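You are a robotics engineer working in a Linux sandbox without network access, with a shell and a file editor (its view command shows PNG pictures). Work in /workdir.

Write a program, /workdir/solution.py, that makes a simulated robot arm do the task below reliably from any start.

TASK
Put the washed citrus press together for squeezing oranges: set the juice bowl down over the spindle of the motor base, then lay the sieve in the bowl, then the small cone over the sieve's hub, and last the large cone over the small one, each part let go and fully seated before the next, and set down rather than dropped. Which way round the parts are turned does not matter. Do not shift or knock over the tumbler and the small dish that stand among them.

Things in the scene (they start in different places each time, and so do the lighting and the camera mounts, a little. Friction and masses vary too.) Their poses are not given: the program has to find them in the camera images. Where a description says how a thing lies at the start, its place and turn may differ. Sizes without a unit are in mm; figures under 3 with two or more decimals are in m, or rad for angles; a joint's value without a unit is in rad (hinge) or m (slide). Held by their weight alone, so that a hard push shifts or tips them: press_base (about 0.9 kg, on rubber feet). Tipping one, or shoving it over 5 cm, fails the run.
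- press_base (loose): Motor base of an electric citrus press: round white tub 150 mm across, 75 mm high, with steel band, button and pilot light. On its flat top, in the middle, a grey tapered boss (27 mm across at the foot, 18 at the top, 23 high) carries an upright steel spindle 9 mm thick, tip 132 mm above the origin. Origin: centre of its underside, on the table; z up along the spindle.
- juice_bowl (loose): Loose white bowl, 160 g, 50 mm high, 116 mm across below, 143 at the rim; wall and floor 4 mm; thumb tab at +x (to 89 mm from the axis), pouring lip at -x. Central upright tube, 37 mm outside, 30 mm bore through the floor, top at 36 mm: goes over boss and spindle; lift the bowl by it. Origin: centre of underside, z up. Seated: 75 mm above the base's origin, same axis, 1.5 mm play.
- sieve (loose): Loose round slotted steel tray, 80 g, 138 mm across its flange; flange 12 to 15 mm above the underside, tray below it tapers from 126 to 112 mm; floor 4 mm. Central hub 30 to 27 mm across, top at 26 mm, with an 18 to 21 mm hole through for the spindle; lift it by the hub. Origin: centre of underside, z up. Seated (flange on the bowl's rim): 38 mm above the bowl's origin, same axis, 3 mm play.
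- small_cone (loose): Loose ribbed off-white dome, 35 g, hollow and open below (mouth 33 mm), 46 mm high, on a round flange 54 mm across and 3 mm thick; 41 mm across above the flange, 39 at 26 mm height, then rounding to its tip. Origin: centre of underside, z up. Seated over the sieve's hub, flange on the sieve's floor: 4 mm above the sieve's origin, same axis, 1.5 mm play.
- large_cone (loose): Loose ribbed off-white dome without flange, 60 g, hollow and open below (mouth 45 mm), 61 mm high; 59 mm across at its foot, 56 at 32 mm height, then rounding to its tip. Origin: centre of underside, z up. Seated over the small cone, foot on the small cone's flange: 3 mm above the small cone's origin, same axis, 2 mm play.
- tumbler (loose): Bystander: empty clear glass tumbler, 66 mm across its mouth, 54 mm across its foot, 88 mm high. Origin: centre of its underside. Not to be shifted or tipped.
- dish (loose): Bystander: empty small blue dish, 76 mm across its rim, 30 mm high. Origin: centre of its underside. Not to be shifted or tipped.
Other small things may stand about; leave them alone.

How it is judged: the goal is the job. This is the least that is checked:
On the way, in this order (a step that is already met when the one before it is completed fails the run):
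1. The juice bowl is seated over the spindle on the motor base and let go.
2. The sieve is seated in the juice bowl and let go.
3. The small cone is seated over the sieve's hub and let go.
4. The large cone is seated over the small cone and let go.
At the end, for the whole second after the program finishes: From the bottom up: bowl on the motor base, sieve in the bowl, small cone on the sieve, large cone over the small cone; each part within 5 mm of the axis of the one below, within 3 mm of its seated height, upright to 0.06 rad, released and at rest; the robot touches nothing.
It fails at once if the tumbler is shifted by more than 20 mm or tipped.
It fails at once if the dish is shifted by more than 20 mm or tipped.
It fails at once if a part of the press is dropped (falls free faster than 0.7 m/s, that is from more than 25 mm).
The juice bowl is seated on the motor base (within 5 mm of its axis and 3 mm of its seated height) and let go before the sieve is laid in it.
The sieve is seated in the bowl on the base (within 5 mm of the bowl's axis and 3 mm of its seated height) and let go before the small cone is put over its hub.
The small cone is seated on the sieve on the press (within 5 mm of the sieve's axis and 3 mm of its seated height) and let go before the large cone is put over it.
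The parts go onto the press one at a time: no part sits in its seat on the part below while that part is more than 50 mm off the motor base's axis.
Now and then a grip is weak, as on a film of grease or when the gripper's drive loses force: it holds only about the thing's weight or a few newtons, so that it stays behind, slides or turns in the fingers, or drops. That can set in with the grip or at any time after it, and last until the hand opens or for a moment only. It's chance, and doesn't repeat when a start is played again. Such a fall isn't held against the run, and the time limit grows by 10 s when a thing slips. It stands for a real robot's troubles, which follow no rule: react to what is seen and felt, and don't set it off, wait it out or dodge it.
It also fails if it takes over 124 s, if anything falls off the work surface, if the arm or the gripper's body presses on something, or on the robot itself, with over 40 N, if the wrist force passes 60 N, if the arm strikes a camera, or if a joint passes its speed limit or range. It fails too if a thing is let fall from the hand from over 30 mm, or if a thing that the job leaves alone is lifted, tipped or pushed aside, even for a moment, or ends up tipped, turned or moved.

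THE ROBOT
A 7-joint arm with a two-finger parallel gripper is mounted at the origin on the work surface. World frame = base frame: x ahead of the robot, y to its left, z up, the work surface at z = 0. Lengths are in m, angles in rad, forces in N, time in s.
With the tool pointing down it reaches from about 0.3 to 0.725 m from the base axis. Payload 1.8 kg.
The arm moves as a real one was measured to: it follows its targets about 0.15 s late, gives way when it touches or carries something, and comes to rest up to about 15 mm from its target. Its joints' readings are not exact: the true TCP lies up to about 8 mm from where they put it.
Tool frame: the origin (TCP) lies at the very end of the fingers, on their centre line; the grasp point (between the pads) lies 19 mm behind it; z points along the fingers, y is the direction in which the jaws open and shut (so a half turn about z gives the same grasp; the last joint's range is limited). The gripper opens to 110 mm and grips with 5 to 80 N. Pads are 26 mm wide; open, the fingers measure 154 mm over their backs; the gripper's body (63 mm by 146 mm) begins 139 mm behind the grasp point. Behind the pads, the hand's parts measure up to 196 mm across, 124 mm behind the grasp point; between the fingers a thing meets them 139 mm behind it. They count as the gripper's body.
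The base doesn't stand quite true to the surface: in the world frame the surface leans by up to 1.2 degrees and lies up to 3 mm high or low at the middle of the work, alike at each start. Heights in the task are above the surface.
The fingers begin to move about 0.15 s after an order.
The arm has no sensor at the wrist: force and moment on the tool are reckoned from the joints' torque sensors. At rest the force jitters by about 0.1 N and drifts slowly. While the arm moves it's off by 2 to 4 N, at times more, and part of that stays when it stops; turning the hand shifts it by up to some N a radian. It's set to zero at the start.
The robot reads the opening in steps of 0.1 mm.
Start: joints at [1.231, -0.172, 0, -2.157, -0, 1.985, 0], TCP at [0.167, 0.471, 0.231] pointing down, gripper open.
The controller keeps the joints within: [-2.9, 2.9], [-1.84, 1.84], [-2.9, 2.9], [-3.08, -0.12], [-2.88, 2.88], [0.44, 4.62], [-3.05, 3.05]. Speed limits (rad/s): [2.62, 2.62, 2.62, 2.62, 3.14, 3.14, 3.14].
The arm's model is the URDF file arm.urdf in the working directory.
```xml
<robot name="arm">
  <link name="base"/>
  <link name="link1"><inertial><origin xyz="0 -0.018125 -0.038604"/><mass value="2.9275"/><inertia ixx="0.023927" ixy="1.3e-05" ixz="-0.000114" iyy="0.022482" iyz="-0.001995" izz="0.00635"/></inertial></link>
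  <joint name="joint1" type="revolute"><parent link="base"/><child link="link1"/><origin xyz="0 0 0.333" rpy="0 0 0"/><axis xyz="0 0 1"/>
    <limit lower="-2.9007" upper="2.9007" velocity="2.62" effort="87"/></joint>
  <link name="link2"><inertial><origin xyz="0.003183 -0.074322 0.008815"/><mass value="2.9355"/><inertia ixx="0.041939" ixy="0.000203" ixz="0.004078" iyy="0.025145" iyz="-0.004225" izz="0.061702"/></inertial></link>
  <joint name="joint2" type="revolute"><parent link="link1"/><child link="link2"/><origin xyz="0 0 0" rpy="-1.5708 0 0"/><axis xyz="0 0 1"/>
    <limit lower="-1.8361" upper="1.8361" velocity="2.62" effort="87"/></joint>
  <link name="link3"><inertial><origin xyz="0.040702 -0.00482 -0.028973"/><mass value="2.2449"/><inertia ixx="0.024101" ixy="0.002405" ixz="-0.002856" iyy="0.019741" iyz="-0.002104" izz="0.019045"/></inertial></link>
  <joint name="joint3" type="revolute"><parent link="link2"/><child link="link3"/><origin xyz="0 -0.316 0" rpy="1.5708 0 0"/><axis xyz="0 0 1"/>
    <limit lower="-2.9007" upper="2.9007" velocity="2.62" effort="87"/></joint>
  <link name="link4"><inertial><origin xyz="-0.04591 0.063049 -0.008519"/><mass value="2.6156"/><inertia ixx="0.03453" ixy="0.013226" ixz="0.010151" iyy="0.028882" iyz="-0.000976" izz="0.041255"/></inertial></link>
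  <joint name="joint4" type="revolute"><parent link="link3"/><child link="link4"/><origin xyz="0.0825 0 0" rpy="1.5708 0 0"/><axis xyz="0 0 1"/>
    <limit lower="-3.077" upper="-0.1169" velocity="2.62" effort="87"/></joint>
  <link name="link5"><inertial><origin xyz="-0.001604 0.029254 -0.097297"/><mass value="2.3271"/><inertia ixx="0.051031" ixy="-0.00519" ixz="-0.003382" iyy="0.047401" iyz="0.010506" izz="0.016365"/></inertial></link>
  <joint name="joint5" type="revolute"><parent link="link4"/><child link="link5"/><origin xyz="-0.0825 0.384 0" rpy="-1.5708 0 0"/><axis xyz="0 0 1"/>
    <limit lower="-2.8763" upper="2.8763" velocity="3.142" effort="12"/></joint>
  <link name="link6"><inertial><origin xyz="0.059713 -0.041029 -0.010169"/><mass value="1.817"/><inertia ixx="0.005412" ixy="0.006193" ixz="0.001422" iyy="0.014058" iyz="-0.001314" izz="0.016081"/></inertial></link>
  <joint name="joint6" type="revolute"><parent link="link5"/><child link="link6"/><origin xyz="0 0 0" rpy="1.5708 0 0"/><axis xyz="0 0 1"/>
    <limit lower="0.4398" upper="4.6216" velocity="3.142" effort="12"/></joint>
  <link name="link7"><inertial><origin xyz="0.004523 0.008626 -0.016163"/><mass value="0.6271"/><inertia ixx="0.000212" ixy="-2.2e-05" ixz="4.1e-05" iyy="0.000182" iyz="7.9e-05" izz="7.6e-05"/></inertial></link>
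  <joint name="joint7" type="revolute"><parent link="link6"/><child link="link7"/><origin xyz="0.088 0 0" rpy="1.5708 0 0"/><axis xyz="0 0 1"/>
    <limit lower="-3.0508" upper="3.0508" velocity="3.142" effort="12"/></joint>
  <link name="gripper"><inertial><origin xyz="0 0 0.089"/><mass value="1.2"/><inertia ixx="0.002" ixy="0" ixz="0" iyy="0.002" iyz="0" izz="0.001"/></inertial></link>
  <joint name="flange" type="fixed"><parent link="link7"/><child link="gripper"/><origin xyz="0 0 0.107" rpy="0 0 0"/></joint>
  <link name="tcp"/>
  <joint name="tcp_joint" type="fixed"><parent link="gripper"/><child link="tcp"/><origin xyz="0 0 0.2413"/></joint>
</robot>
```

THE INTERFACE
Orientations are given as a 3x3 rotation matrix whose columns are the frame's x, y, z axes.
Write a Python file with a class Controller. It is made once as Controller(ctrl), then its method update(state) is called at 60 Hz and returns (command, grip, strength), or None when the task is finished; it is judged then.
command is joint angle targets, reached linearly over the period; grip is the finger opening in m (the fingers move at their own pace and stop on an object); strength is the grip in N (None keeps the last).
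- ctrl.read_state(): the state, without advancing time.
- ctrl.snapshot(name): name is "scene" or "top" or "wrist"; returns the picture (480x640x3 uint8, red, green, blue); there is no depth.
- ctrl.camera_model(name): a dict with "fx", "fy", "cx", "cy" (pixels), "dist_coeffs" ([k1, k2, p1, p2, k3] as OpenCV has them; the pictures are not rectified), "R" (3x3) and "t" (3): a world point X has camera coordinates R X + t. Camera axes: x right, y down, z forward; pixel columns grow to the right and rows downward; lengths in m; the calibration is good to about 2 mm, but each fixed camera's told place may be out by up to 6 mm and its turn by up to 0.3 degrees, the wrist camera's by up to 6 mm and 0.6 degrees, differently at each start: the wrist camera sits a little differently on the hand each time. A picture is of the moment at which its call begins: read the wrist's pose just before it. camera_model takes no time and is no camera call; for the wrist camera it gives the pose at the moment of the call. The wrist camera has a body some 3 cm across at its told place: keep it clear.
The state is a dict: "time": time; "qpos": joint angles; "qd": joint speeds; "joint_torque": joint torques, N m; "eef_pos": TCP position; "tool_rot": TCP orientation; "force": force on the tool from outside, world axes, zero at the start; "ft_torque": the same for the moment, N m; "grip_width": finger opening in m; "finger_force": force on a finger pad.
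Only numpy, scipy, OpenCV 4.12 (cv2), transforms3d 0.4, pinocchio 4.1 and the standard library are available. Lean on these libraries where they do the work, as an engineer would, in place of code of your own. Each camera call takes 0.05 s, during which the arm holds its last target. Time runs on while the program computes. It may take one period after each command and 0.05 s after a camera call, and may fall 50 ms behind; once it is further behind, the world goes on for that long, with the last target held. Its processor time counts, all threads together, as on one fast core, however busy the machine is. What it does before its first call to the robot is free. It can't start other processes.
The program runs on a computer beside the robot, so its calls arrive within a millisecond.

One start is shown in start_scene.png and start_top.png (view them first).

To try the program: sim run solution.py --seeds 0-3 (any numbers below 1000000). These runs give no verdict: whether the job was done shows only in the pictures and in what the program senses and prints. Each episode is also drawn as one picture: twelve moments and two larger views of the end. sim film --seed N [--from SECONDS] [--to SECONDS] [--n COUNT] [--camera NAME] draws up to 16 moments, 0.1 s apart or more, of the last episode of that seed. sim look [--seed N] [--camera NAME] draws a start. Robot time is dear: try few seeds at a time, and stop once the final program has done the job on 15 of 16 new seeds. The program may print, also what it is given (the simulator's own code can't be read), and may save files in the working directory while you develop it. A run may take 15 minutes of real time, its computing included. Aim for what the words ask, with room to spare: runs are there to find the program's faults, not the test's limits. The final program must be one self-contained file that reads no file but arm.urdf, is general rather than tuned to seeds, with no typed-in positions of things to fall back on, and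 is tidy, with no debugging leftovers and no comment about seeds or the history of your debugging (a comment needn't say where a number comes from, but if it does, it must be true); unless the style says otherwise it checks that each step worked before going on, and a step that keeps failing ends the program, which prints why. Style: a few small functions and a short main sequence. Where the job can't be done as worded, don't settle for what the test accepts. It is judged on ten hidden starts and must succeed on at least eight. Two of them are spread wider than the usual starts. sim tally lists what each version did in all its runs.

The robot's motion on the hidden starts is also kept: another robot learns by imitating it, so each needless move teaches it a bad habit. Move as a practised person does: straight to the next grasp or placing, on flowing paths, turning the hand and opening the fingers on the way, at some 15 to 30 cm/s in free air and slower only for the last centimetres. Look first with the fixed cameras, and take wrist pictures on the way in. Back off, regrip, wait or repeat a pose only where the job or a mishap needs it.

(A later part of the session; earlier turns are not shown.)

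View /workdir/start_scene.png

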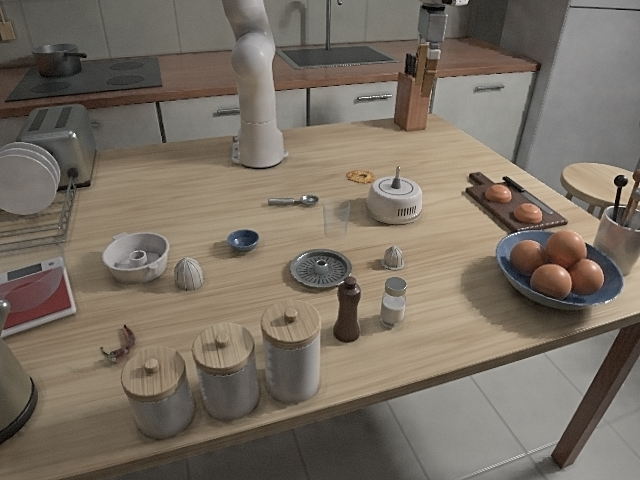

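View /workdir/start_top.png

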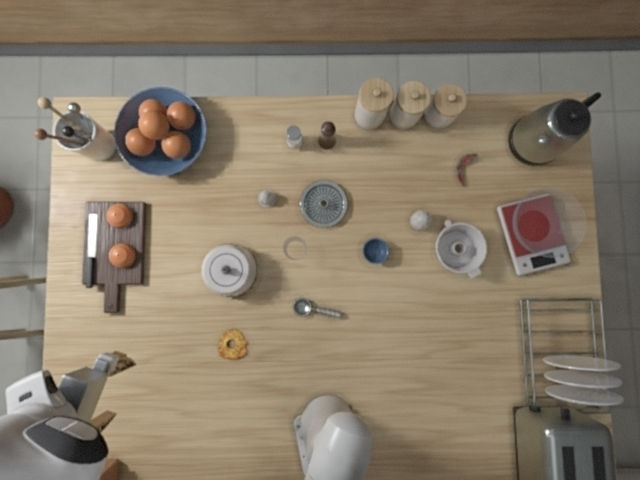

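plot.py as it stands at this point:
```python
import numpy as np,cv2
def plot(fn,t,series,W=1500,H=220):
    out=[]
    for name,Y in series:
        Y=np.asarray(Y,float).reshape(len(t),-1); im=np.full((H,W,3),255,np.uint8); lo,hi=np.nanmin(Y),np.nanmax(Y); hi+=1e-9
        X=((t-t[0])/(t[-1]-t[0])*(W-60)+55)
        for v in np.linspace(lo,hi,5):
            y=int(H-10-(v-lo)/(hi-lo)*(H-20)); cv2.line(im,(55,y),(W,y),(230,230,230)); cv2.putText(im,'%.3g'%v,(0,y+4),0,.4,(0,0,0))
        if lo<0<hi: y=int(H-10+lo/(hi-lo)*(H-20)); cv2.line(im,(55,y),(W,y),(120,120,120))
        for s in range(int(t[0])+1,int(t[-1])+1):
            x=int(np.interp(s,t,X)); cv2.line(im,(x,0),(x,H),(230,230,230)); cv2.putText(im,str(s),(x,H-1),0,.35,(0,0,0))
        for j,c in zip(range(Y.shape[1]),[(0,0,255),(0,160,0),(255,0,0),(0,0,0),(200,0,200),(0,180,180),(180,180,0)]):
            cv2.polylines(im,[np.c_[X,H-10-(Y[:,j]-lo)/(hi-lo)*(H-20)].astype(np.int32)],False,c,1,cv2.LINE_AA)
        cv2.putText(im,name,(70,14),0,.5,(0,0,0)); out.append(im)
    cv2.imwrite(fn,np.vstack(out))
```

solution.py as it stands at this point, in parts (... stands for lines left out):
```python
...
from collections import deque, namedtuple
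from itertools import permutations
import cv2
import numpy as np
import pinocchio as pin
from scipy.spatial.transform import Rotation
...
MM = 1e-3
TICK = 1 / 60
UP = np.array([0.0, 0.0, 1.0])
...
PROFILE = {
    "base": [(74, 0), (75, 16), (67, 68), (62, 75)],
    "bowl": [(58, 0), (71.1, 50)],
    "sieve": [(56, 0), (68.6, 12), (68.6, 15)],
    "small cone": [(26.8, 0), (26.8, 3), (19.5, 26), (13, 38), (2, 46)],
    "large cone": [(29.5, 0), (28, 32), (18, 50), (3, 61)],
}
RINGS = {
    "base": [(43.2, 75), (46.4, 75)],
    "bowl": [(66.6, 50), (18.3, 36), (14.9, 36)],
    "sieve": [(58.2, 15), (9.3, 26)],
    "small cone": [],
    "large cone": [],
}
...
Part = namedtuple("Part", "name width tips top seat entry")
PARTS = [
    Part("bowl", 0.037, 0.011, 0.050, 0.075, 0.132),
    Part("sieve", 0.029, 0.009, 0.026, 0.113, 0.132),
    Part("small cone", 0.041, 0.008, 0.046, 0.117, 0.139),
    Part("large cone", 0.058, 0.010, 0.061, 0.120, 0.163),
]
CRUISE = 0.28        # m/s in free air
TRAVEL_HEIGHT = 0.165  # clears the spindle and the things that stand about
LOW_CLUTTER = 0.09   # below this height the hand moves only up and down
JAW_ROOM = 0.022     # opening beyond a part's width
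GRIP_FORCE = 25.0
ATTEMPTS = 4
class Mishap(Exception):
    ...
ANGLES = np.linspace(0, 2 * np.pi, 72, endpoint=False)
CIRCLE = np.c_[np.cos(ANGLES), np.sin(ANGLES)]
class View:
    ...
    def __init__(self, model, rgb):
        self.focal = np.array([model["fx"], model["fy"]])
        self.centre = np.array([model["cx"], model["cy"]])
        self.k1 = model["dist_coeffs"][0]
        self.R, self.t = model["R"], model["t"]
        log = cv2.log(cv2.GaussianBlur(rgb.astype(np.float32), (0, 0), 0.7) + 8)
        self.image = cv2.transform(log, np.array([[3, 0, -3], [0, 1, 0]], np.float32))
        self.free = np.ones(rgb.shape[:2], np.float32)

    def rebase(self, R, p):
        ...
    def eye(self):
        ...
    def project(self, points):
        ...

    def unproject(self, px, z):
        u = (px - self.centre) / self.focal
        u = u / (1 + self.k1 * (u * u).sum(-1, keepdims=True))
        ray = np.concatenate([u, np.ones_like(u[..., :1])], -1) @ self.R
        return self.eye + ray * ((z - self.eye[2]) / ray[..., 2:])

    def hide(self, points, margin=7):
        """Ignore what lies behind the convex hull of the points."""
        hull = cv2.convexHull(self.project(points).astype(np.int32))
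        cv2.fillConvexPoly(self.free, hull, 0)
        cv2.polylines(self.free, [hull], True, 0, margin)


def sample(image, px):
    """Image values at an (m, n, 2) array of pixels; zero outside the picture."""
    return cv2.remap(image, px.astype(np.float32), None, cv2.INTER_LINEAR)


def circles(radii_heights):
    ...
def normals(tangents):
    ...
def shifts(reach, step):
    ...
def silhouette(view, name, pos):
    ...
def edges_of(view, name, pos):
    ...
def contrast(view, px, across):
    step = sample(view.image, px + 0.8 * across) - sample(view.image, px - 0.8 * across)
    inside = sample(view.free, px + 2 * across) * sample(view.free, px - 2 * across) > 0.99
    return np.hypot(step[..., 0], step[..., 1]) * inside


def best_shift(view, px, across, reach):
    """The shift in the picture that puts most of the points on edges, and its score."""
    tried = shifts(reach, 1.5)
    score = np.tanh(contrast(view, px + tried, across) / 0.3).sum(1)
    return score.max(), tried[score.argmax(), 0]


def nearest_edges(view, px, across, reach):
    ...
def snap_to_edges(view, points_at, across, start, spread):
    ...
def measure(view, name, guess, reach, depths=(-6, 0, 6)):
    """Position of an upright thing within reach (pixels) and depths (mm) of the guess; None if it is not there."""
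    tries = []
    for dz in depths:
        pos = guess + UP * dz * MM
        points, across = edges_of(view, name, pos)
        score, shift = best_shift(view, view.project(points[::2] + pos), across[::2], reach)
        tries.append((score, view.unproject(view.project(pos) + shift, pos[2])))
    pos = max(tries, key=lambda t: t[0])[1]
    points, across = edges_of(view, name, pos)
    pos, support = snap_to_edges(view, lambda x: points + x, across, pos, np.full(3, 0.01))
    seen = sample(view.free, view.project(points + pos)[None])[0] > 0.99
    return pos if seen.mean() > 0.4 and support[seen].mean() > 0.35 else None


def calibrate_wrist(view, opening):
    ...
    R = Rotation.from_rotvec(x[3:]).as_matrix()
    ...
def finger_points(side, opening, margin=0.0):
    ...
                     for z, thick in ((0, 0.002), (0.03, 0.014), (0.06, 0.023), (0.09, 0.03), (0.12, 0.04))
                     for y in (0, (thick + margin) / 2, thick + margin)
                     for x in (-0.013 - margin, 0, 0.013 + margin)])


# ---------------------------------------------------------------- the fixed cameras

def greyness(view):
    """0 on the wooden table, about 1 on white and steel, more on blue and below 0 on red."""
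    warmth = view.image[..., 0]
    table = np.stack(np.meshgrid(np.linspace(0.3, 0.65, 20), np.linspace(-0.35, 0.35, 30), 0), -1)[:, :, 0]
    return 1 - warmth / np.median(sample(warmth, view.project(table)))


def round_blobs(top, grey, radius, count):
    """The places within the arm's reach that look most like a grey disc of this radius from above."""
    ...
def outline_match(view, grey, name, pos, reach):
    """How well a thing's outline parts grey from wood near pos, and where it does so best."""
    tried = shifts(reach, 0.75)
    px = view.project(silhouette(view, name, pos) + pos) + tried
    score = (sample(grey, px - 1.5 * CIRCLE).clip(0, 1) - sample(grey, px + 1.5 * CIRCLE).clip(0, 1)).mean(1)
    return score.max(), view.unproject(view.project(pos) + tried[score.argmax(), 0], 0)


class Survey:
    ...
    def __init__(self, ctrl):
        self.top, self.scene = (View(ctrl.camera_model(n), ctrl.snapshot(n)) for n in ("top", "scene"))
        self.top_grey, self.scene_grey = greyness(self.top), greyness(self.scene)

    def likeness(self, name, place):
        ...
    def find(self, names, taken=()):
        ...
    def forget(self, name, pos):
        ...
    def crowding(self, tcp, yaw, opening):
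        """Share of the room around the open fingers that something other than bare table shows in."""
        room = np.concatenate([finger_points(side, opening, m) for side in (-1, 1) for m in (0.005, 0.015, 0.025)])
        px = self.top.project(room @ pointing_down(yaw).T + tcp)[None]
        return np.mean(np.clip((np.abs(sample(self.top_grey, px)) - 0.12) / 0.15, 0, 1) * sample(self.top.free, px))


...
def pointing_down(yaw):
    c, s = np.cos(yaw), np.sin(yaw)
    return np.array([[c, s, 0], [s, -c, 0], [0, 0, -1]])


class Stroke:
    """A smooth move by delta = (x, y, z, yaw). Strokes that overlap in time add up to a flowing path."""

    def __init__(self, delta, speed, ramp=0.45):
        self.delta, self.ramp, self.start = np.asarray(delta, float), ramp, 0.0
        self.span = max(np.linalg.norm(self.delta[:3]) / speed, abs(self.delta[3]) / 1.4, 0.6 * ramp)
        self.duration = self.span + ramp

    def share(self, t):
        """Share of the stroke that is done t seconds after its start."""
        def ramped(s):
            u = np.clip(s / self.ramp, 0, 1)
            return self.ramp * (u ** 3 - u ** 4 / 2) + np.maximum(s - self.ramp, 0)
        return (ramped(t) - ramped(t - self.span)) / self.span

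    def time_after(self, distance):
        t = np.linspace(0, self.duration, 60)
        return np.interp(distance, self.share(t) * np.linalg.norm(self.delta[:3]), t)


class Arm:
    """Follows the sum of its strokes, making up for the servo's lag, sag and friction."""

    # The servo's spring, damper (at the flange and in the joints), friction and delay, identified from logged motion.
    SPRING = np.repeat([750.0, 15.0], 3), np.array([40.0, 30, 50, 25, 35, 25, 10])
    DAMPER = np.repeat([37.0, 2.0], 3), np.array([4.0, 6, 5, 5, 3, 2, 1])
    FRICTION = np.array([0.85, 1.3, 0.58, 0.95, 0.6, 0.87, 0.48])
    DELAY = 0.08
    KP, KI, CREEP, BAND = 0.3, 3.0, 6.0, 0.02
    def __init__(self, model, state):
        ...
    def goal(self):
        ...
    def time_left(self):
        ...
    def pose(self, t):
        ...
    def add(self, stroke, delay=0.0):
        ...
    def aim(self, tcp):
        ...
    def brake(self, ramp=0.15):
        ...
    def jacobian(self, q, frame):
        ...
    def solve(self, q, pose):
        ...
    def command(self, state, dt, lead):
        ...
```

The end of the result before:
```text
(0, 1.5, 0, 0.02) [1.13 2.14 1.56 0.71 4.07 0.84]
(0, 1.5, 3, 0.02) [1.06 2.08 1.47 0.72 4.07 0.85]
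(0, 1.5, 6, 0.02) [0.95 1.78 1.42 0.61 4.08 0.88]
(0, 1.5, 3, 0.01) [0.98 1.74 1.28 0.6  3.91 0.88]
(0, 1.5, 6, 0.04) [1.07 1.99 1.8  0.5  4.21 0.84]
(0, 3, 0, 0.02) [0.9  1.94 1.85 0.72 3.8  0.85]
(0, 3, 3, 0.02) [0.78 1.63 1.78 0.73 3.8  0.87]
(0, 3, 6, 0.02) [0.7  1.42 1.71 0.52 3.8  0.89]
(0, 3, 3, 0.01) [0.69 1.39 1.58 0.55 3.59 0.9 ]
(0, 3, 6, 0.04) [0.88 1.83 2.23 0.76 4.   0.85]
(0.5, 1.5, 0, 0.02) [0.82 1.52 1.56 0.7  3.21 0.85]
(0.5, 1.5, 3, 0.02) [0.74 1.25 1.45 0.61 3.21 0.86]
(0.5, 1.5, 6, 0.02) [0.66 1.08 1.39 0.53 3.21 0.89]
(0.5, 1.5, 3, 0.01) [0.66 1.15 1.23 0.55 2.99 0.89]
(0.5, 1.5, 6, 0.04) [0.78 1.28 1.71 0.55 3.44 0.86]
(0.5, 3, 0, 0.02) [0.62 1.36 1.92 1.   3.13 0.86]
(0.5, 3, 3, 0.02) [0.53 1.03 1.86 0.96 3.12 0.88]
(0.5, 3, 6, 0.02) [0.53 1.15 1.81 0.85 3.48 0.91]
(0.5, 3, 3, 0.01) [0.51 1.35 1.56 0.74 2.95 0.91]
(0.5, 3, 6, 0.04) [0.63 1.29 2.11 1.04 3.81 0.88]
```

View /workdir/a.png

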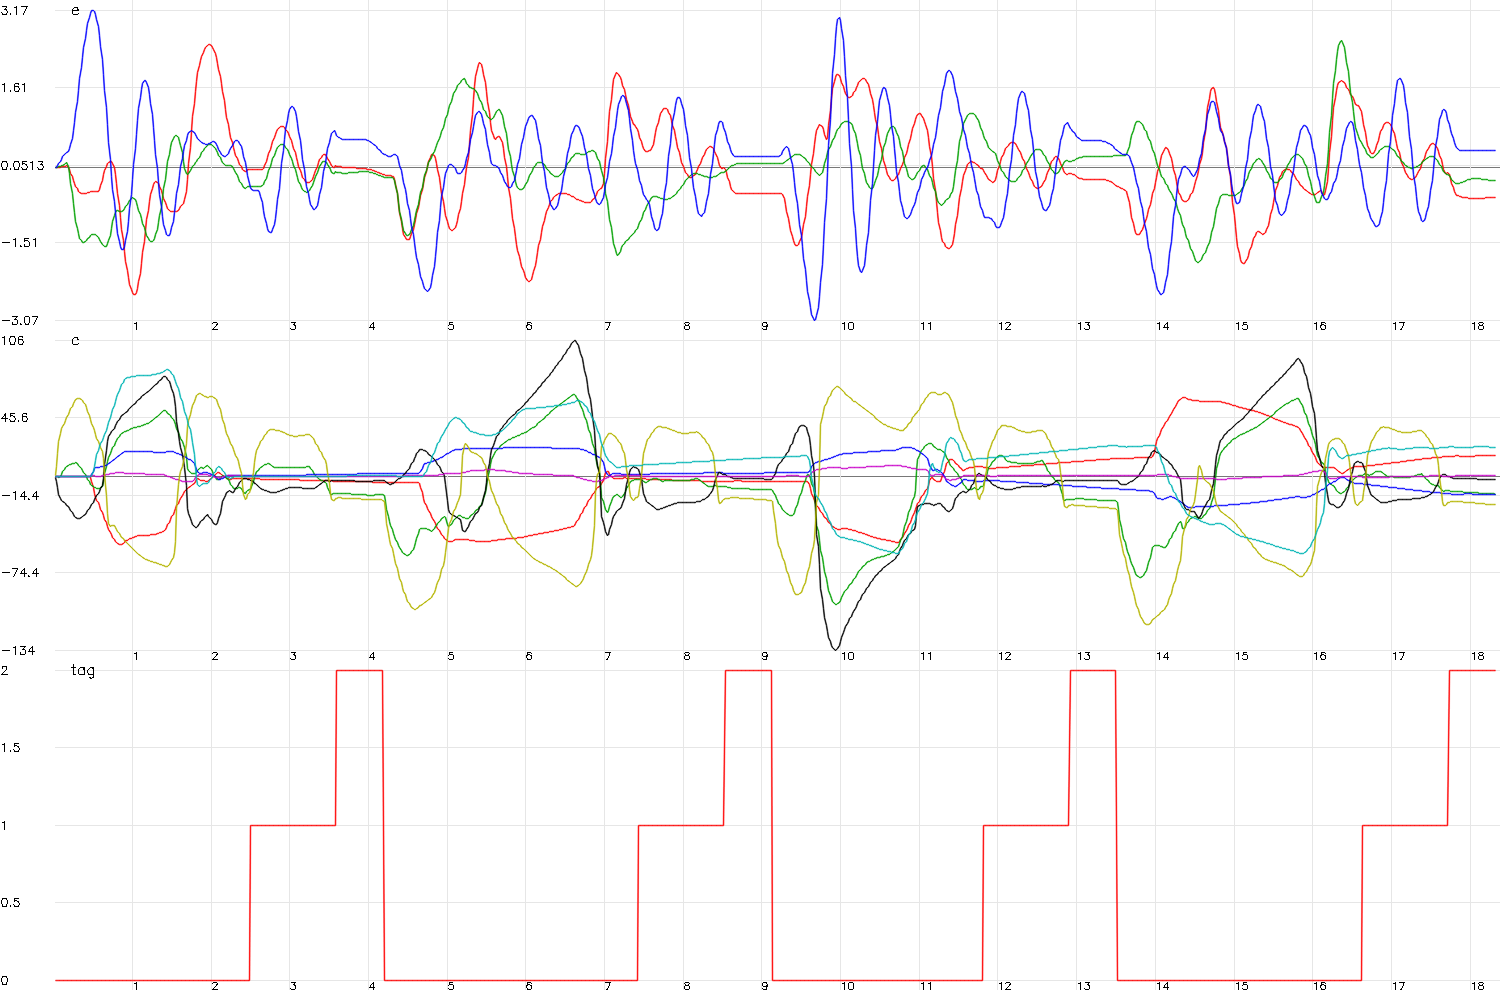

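```bash
cd /workdir; python - <<'E'
s=open('solution.py').read()
s=s.replace("        self.free = np.ones(rgb.shape[:2], np.float32)\n","")
s=s.replace('''    def hide(self, points, margin=7):
        """Ignore what lies behind the convex hull of the points."""
        hull = cv2.convexHull(self.project(points).astype(np.int32))
        cv2.fillConvexPoly(self.free, hull, 0)
        cv2.polylines(self.free, [hull], True, 0, margin)
''','''    def hide(self, points):
        """Blank out the convex hull of the points."""
        hull = cv2.convexHull(self.project(points).astype(np.int32))
        cv2.fillConvexPoly(self.image, hull, (np.nan, np.nan))
        cv2.polylines(self.image, [hull], True, (np.nan, np.nan), 7)
''')
s=s.replace('''; zero outside the picture."""
    return cv2.remap(image, px.astype(np.float32), None, cv2.INTER_LINEAR)''','''; NaN where hidden or outside the picture."""
    return cv2.remap(image, px.astype(np.float32), None, cv2.INTER_LINEAR, borderValue=(np.nan, np.nan))''')
s=s.replace('''    inside = sample(view.free, px + 2 * across) * sample(view.free, px - 2 * across) > 0.99
    return np.hypot(step[..., 0], step[..., 1]) * inside''','''    return np.fmax(np.sqrt(step[..., 0] ** 2 + step[..., 1] ** 2), 0)''')
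s=s.replace("    tried = shifts(reach, 1.5)\n","    tried, px, across = (a.astype(np.float32) for a in (shifts(reach, 1.5), px, across))\n")
s=s.replace("seen = sample(view.free, view.project(points + pos)[None])[0] > 0.99","seen = np.isfinite(sample(view.image, view.project(points + pos)[None])[0, :, 0])")
s=s.replace("np.median(sample(warmth","np.nanmedian(sample(warmth")
s=s.replace('''    score = (sample(grey, px - 1.5 * CIRCLE).clip(0, 1) - sample(grey, px + 1.5 * CIRCLE).clip(0, 1)).mean(1)
''','''    step = sample(grey, px - 1.5 * CIRCLE).clip(0, 1) - sample(grey, px + 1.5 * CIRCLE).clip(0, 1)
    score = np.nan_to_num(step).mean(1)
''')
s=s.replace('''        return np.mean(np.clip((np.abs(sample(self.top_grey, px)) - 0.12) / 0.15, 0, 1) * sample(self.top.free, px))''','''        grey = np.nan_to_num(1 - sample(self.top.image, px)[..., 0] / self.wood)
        return np.clip((np.abs(grey) - 0.12) / 0.15, 0, 1).mean()''')
s=s.replace('''def greyness(view):
    """0 on the wooden table, about 1 on white and steel, more on blue and below 0 on red."""
    warmth = view.image[..., 0]
''','''def table_warmth(view):
''').replace("    return 1 - warmth / np.nanmedian(sample(warmth, view.project(table)))","    return np.nanmedian(sample(view.image, view.project(table))[..., 0])")
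s=s.replace('''        self.top_grey, self.scene_grey = greyness(self.top), greyness(self.scene)
''','''        # Greyness is 0 on the wooden table, about 1 on white and steel, more on blue and below 0 on red.
        self.wood = table_warmth(self.top)
        self.top_grey = 1 - self.top.image[..., 0] / self.wood
        self.scene_grey = 1 - self.scene.image[..., 0] / table_warmth(self.scene)
''')
s=s.replace("0.3, 3.0, 6.0, 0.02","0.3, 2.0, 5.0, 0.015")
s+='''

def wrapped(angle):
    return (angle + np.pi) % (2 * np.pi) - np.pi


def bearing(p):
    return np.arctan2(p[1], p[0])


def plan_travel(arm, target, yaw, height, leave_at, arrive_at):
    """Up to height, across and down to target in one sweep. The hand moves sideways only above leave_at and arrive_at."""
    start = arm.goal
    line = np.r_[target[:2] - start[:2], 0, yaw - start[3]]
    if np.linalg.norm(line[:2]) < 0.015 and abs(line[3]) < 0.05:
        arm.add(Stroke(np.r_[target, yaw] - start, 0.15))
        return
    arm.add(Stroke([0, 0, max(height - start[2], 0), 0], CRUISE))
    wait = next((t for t in np.arange(0, arm.time_left, TICK) if arm.pose(arm.clock + t)[2] >= leave_at), arm.time_left)
    across = Stroke(line, CRUISE)
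    arm.add(across, wait)
    nearest = start[:2] + line[:2] * np.clip(-start[:2] @ line[:2] / (line[:2] @ line[:2] + 1e-9), 0, 1)
    if np.linalg.norm(nearest) < 0.3:
        swerve = np.r_[nearest * (0.3 / np.linalg.norm(nearest) - 1), 0, 0]
        arm.add(Stroke(swerve, np.inf, across.duration / 3.2), wait)
        arm.add(Stroke(-swerve, np.inf, across.duration / 3.2), wait + across.duration / 2)
    top = arm.goal[2]
    down = Stroke([0, 0, target[2] - top, 0], 0.16)
    early = min(down.time_after(top - arrive_at) + 0.1, down.duration - 0.1, across.duration)
    arm.add(down, wait + across.duration - early)


# ---------------------------------------------------------------- the job

class Controller:
    """The steps are generators that yield once per control period."""

    def __init__(self, ctrl):
        model = pin.buildModelFromUrdf("arm.urdf")
        self.ctrl, self.state = ctrl, ctrl.read_state()
        self.arm = Arm(model, self.state)
        self.opening = self.state["grip_width"]
        self.last_time = -np.inf
        self.steps = self.assemble()
        self.survey = self.mount = None
        self.where = {}       # latest position of each thing
        self.press = None     # the base's origin as the wrist camera last placed it
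        self.held = None      # the part in the hand
        self.in_hand = None   # its origin in the tool frame

    def update(self, state):
        self.state = state
        try:
            lead = next(self.steps) or 0.0
        except StopIteration:
            return None
        except Mishap as why:
            print(f"Giving up: {why}.")
            return None
        state = self.ctrl.read_state()
        dt = np.clip(state["time"] - self.last_time, TICK, 5 * TICK)
        self.last_time = state["time"]
        return self.arm.command(state, dt, lead), self.opening, GRIP_FORCE

    def assemble(self):
        self.survey = Survey(self.ctrl)
        self.where = self.survey.find(["base", "bowl", "sieve"])
        self.where |= self.survey.find(["small cone", "large cone"], self.where.values())
        self.mount = calibrate_wrist(self.wrist_view(), self.state["grip_width"])
        for part in PARTS:
            for attempt in range(1, ATTEMPTS + 1):
                try:
                    yield from self.pick(part)
                    yield from self.carry(part)
                    yield from self.set_down(part)
                    yield from self.let_go(part)
                    break
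                except Mishap as why:
                    print(f"{self.state['time']:.1f} s: {why}.")
                    raise
        yield from self.until(lambda: self.arm.time_left <= 0)
        print("The press is assembled.")

    # ---- sensing

    @property
    def tcp(self):
        return self.state["eef_pos"]

    def distance_to_go(self):
        return np.linalg.norm((self.arm.goal[:3] - self.tcp)[:2])

    def until(self, done, timeout=8.0):
        """Carry on until done() or the timeout, and notice if the held part is lost meanwhile."""
        end = self.state["time"] + timeout
        while not done() and self.state["time"] < end:
            yield
            if self.held and self.state["grip_width"] < 0.6 * self.held.width:
                raise Mishap(f"the {self.held.name} slipped out of the fingers")

    def wrist_view(self):
        """A wrist picture, in the tool frame."""
        self.state = self.ctrl.read_state()
        view = View(self.ctrl.camera_model("wrist"), self.ctrl.snapshot("wrist"))
        view.rebase(self.state["tool_rot"], self.tcp)
        return view

    def look(self):
        """A wrist picture taken on the move, in the world frame, with the fingers blanked out."""
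        yield 1.5 * TICK
        view = self.wrist_view()
        view.rebase(*self.mount)
        for side in (-1, 1):
            view.hide(finger_points(side, self.state["grip_width"]))
        R = self.state["tool_rot"]
        view.rebase(R.T, -R.T @ self.tcp)
        return view

    def held_at(self):
        return self.tcp + self.state["tool_rot"] @ self.in_hand

    def check_hold(self, view):
        """Measure how the part sits in the hand, then blank it out of the view."""
        pos = measure(view, self.held.name, self.held_at(), 9, (-10, -5, 0, 5))
        if pos is None:
            raise Mishap(f"the {self.held.name} does not sit properly in the fingers")
        self.in_hand = self.state["tool_rot"].T @ (pos - self.tcp)
        view.hide(circles(PROFILE[self.held.name]) + pos)

    def see_press(self, view, part):
        """Update the press's position from the widest thing on it, if enough of that is in view."""
        below = PARTS[:PARTS.index(part)][:2]
        name, height = (below[-1].name, below[-1].seat) if below else ("base", 0.0)
        if self.press is None:
            pos = measure(view, name, self.where["base"], 30, (-14, -7, 0, 7, 14))
        else:
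            pos = measure(view, name, self.press + UP * height, 7.5, (-4, 0, 4))
        if pos is not None:
            self.press = self.where["base"] = pos - UP * height

    # ---- steps

    def choose_yaw(self, part, tcp):
        """The least turn that leaves the fingers room and, for the bowl, lets the camera see the base ahead."""
        now, base = self.arm.goal[3], self.where["base"]

        def cost(yaw):
            twist = max(abs(yaw - bearing(tcp)), abs(yaw - bearing(base)))
            total = 0.03 * abs(yaw - now) + 10 * max(twist - 2.5, 0)
            if part.name == "bowl":
                total += max(abs(wrapped(yaw - bearing(base - tcp))) - 0.9, 0)
            elif "cone" in part.name:
                total += self.survey.crowding(tcp, yaw, part.width + JAW_ROOM)
            return total
        return min(now + np.radians(np.arange(-180, 180, 10)), key=cost)

    def pick(self, part):
        arm, pos = self.arm, self.where[part.name]
        self.survey.forget(part.name, pos)
        hover = UP * (part.top + 0.02)
        leave_at = self.press[2] + part.entry if self.press is not None else LOW_CLUTTER
        plan_travel(arm, pos + hover, self.choose_yaw(part, pos + UP * part.tips),
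                    max(TRAVEL_HEIGHT, leave_at + 0.03), leave_at, 0.13)
        self.opening = part.width + JAW_ROOM
        for time_left, reach, depths in ((0.65, 30, (-14, -7, 0, 7, 14)), (0.3, 7.5, (-4, 0, 4))):
            yield from self.until(lambda: arm.time_left < time_left)
            pos = measure((yield from self.look()), part.name, pos, reach, depths)
            if pos is None:
                raise Mishap(f"the {part.name} is not where it was seen")
            self.where[part.name] = pos
            arm.aim(pos + hover)
        yield from self.until(lambda: self.distance_to_go() < 0.004, 1.5)
        arm.add(Stroke(np.r_[UP * part.tips - hover, 0], 0.1, 0.35))
        yield from self.until(lambda: arm.time_left < 0.03)
        self.opening, arm.yielding = 0.0, True
        yield from self.until(lambda: self.state["finger_force"] > 0.6 * GRIP_FORCE, 0.6)
        yield from self.until(lambda: False, 0.08)
        arm.yielding = False
        if abs(self.state["grip_width"] - part.width) > 0.006:
            raise Mishap(f"the fingers missed the {part.name}")
        self.held, self.in_hand = part, self.state["tool_rot"].T @ (pos - self.tcp)

    def carry(self, part):
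        """Bring the held part to just above the press, lined up with it."""
        arm, start = self.arm, self.tcp[2]
        yaw = arm.goal[3]

        def above_press():
            return self.where["base"] + UP * (part.entry + 0.012) - pointing_down(yaw) @ self.in_hand
        height = max(TRAVEL_HEIGHT + part.tips, above_press()[2] + 0.012)
        plan_travel(arm, above_press(), yaw, height, start + LOW_CLUTTER, above_press()[2])
        yield from self.until(lambda: self.tcp[2] > start + 0.015)
        self.check_hold((yield from self.look()))
        for distance in (0.125, 0.085, 0.012) if self.press is None else (0.11, 0.012):
            yield from self.until(lambda: self.distance_to_go() < distance and self.tcp[2] > start + LOW_CLUTTER)
            view = yield from self.look()
            self.check_hold(view)
            self.see_press(view, part)
            arm.aim(above_press())
        if self.press is None:
            raise Mishap("the wrist camera did not see the base")
        yield from self.until(lambda: arm.time_left < 0.2 and self.distance_to_go() < 0.0015, 1.5)

    def set_down(self, part):
        """Lower the held part, slowly at the end, until it is felt to rest."""
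        arm, seat = self.arm, self.press[2] + part.seat
        drop = arm.goal[2] - self.in_hand[2] - seat
        approach = Stroke([0, 0, 0.008 - drop, 0], 0.08, 0.3)
        arm.add(approach)
        arm.add(Stroke([0, 0, -0.02, 0], 0.022, 0.3), approach.span)
        free = self.state["force"][2]

        def touching():
            return self.state["force"][2] - free > 2.5 and arm.behind[2] < -0.002 or self.state["force"][2] - free > 8
        yield from self.until(lambda: touching() or self.held_at()[2] < seat + 0.008)
        arm.yielding = True
        yield from self.until(lambda: touching() or arm.time_left <= 0)
        arm.brake()
        arm.aim(np.r_[arm.goal[:2], self.tcp[2] - 0.001])
        if self.held_at()[2] > seat + 0.008:
            raise Mishap(f"the {part.name} catches above its seat")

    def let_go(self, part):
        """Open the hand, rise, and check on the way up that the part sits in its seat."""
        arm, pos, start = self.arm, self.held_at(), self.tcp[2]
        self.held, self.opening = None, part.width + JAW_ROOM
        yield from self.until(lambda: self.state["grip_width"] > part.width + 0.008, 1.0)
        arm.yielding = False
        top = self.press[2] + max(part.entry, part.seat + part.top)
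        arm.add(Stroke([0, 0, max(TRAVEL_HEIGHT, top + 0.03) - arm.goal[2], 0], 0.2))
        yield from self.until(lambda: self.tcp[2] > start + 0.025)
        pos = measure((yield from self.look()), part.name, pos, 9)
        if pos is None:
            raise Mishap(f"the {part.name} is not seen in its seat")
        self.where[part.name] = pos
        off = pos - self.press - UP * part.seat
        if np.linalg.norm(off[:2]) > 0.007 or off[2] > 0.007:
            raise Mishap(f"the {part.name} is not seated")
        if "cone" not in part.name:
            self.press = self.where["base"] = pos - UP * part.seat
'''
open('solution.py','w').write(s)
E
cat > devtail.py <<'E'

import pickle, time as _t, os
_L={'log':[],'pics':[],'meas':[],'fixed':[]}
_m=measure; _snap=snap_to_edges; _last={}
def snap_to_edges(*a):
    r=_snap(*a); _last['r']=r; _last['px']=a[0].project(a[1](r[0])); return r
def measure(view,name,guess,*a,**k):
    t=_t.process_time(); p=_m(view,name,guess,*a,**k); x,s=_last['r']
    seen=np.isfinite(sample(view.image,_last['px'][None])[0,:,0])
    _L['meas'].append(dict(pic=len(_L['pics'])-1,name=name,guess=guess,pos=p,x=x,px=_last['px'],s=s,seen=seen,cpu=_t.process_time()-t)); return p
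class _C:
    def __init__(s,c): s.c=c; s.read_state=c.read_state; s.camera_model=c.camera_model
    def snapshot(s,n):
        st=s.c.read_state(); m=s.c.camera_model(n); im=s.c.snapshot(n)
        _L['pics' if n=='wrist' else 'fixed'].append((st,m,im)); return im
_Ctl=Controller
class Controller(_Ctl):
    def __init__(s,c): super().__init__(_C(c))
    def update(s,st):
        try: r=super().update(st)
        except Exception:
            import traceback; print(traceback.format_exc()); r=None
        if r is None:
            _L['mount']=s.mount; fn='runs/r%d.pkl'%(_t.time()*1000%1e8); pickle.dump(_L,open(fn,'wb')); print(fn)
        else:
            g=s.steps; g=g.gi_yieldfrom or g
            _L['log'].append((st,r[0],s.arm.behind.copy(),s.arm.pose(s.arm.clock),g.__name__,s.opening))
        return r
E
mkdir -p runs; cat > go.sh <<'E'
cat solution.py devtail.py > dev.py; sim run dev.py --seeds $1
E
cat > rep.py <<'E'
import pickle,sys,glob,os,cv2; from plot import *
np.set_printoptions(precision=1,suppress=True,linewidth=170)
fn=sys.argv[1] if len(sys.argv)>1 else max(glob.glob('runs/*'),key=os.path.getmtime)
L=pickle.load(open(fn,'rb')); log=L['log']
t=np.array([l[0]['time'] for l in log]); g=lambda k:np.array([l[0][k] for l in log])
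print([(round(t[i],2),log[i][4]) for i in range(len(t)) if i==0 or log[i][4]!=log[i-1][4]].__repr__().replace('np.float64',''))
ims={}
for m in L['meas']:
    st=L['pics'][m['pic']][0]; R=st['tool_rot']
    print('%2d %5.2f %-10s'%(m['pic'],st['time'],m['name']),'ok ' if m['pos'] is not None else 'NO ',m['x']*1e3,'d',(m['x']-m['guess'])*1e3,'tool',R.T@(m['x']-st['eef_pos'])*1e3,'yaw %.2f seen %.2f sup %.2f cpu %d'%(np.arctan2(R[1,0],R[0,0]),m['seen'].mean(),m['s'][m['seen']].mean() if m['seen'].any() else 0,m['cpu']*1e3))
    im=ims.setdefault(m['pic'],L['pics'][m['pic']][2][...,::-1].copy()); cv2.putText(im,'%d %.2f'%(m['pic'],st['time']),(5,25),0,.8,(255,255,255),2)
    for p,s,v in zip(m['px'],m['s'],m['seen']):
        if v: cv2.circle(im,tuple((p*16).astype(int)),16,(0,255,0) if s>.3 else (0,0,255),-1,cv2.LINE_AA,4)
for k,im in ims.items(): cv2.imwrite('/tmp/p%d.png'%k,im)
I=[cv2.resize(i,(400,300),interpolation=cv2.INTER_AREA) for i in ims.values()]; I+=[I[0]*0]*(-len(I)%5)
cv2.imwrite('b.png',np.vstack([np.hstack(I[i:i+5]) for i in range(0,len(I),5)]))
sp=np.linalg.norm(np.gradient(g('eef_pos'),t,axis=0),axis=1)
a,b=(float(sys.argv[2]),float(sys.argv[3])) if len(sys.argv)>3 else (0,999); k=(t>=a)&(t<=b)
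plot('a.png',t[k],[(n,y[k]) for n,y in [('z',g('eef_pos')[:,2]),('speed',sp),('behind',np.array([l[2] for l in log])*1e3),('F',g('force')),('w mm, ff',np.c_[g('grip_width')*1e3,g('finger_force')])]],W=1800)
E
sh go.sh 0; python rep.py
```

```text
seed 0: ran (20.47 s, 0.05 s of it while the program computed)
  peaks (forces smoothed over 0.04 s; joint_speed as a share of its limit): {'wrist_N': 6.34, 'joint_speed': 0.51}
  printed:
    19.1 s: the small cone slipped out of the fingers.
    Giving up: the small cone slipped out of the fingers.
    runs/r24173666.pkl
seed 0 drawn, picture: /workdir/pics/film_18_0.png
1 run
[((0.0), 'pick'), ((3.38), 'carry'), ((7.4), 'set_down'), ((8.8), 'let_go'), ((9.47), 'pick'), ((12.35), 'carry'), ((14.35), 'set_down'), ((15.38), 'let_go'), ((16.07), 'pick'), ((18.7), 'carry')]
 1  1.78 bowl       ok  [418.4 433.4  -6.8] d [-1.3 -4.  -6.8] tool [  6.3   1.2 152. ] yaw -0.65 seen 0.92 sup 0.53 cpu 40
 2  2.13 bowl       ok  [417.3 434.2  -6.7] d [-1.2  0.8  0.1] tool [-0.4 -0.2 89.4] yaw -0.68 seen 0.88 sup 0.50 cpu 4
 3  3.75 bowl       ok  [415.4 435.4  12.4] d [-1.5  1.2 -0.3] tool [-2.3  0.5 11.9] yaw -0.69 seen 0.62 sup 0.45 cpu 3
 4  6.13 bowl       ok  [448.5 -94.8 163.4] d [ 0.   0.6 -0.5] tool [-2.7  0.1 12.5] yaw -0.69 seen 0.62 sup 0.46 cpu 4
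 4  6.13 base       ok  [ 450.6 -220.2    1.8] d [-5.9 -5.9  1.8] tool [ 78.7  95.6 174.1] yaw -0.69 seen 0.79 sup 0.68 cpu 35
 5  6.30 bowl       ok  [ 451.  -142.2  163.4] d [ 0.1 -0.2  0.3] tool [-2.4  0.2 12.1] yaw -0.69 seen 0.62 sup 0.46 cpu 4
 5  6.30 base       ok  [ 449.6 -218.8    3.1] d [-1.   1.3  1.3] tool [ 45.2  60.2 172.5] yaw -0.69 seen 0.51 sup 0.66 cpu 3
 6  6.55 bowl       ok  [ 450.2 -211.8  154.6] d [-0.2  0.1 -0.1] tool [-2.7  0.3 12.3] yaw -0.69 seen 0.62 sup 0.43 cpu 4
 6  6.55 base       NO  [ 449.3 -219.2    7.8] d [-0.3 -0.3  4.7] tool [  0.5   6.8 159.1] yaw -0.69 seen 0.10 sup 0.79 cpu 3
 7  9.47 bowl       ok  [ 448.6 -217.6   79.1] d [ 0.1  0.3 -0.6] tool [-5.8  0.5 41.9] yaw -0.69 seen 0.85 sup 0.53 cpu 4
 8 10.97 sieve      ok  [632.5 -11.2   2.3] d [-3.1 -7.1  2.3] tool [  2.    6.2 118.4] yaw -0.69 seen 0.88 sup 0.77 cpu 32
 9 11.32 sieve      ok  [632.3  -9.7   2.9] d [-0.3  1.5  0.6] tool [-1.1 -1.8 67.5] yaw -0.69 seen 0.84 sup 0.68 cpu 3
10 12.72 sieve      ok  [631.9  -9.4  25.7] d [-1.1  0.4  1.5] tool [-1.4  0.3  7.5] yaw -0.69 seen 0.66 sup 0.73 cpu 7
11 13.82 sieve      ok  [ 516.4 -137.4  166.2] d [-0.1  0.2 -0.7] tool [-1.5  0.2  8.2] yaw -0.69 seen 0.66 sup 0.74 cpu 3
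11 13.82 bowl       ok  [ 449.8 -220.7   80.6] d [ 1.2 -3.1  1.5] tool [ -0.  106.7  93.8] yaw -0.69 seen 0.66 sup 0.44 cpu 7
12 14.22 sieve      ok  [ 455.3 -214.1  155.2] d [ 0.  -0.   0.1] tool [-1.5  0.2  8.1] yaw -0.69 seen 0.66 sup 0.65 cpu 4
12 14.22 bowl       NO  [ 455.1 -222.3   82.2] d [ 5.2 -1.7  1.6] tool [ 3.4  6.7 81. ] yaw -0.69 seen 0.13 sup 0.23 cpu 3
13 16.07 sieve      ok  [ 450.6 -220.4  118.1] d [-0.1 -0.5  0.2] tool [-2.1  0.4 36.2] yaw -0.69 seen 0.82 sup 0.62 cpu 4
14 17.10 small cone ok  [ 633.6 -206.5    6.2] d [-5.8 -8.3  6.2] tool [  8.1   0.1 133. ] yaw -1.54 seen 1.00 sup 0.88 cpu 7
15 17.45 small cone ok  [ 633.7 -205.1    8.4] d [0.1 1.5 2.2] tool [-2.3 -1.2 83.7] yaw -1.55 seen 1.00 sup 0.86 cpu 4
16 19.05 small cone ok  [ 634.6 -204.7   11.4] d [  0.3   0.5 -15.1] tool [-0.4 -0.  23.6] yaw -1.56 seen 0.62 sup 0.85 cpu 3
```

View /workdir/a.png

View /workdir/b.png

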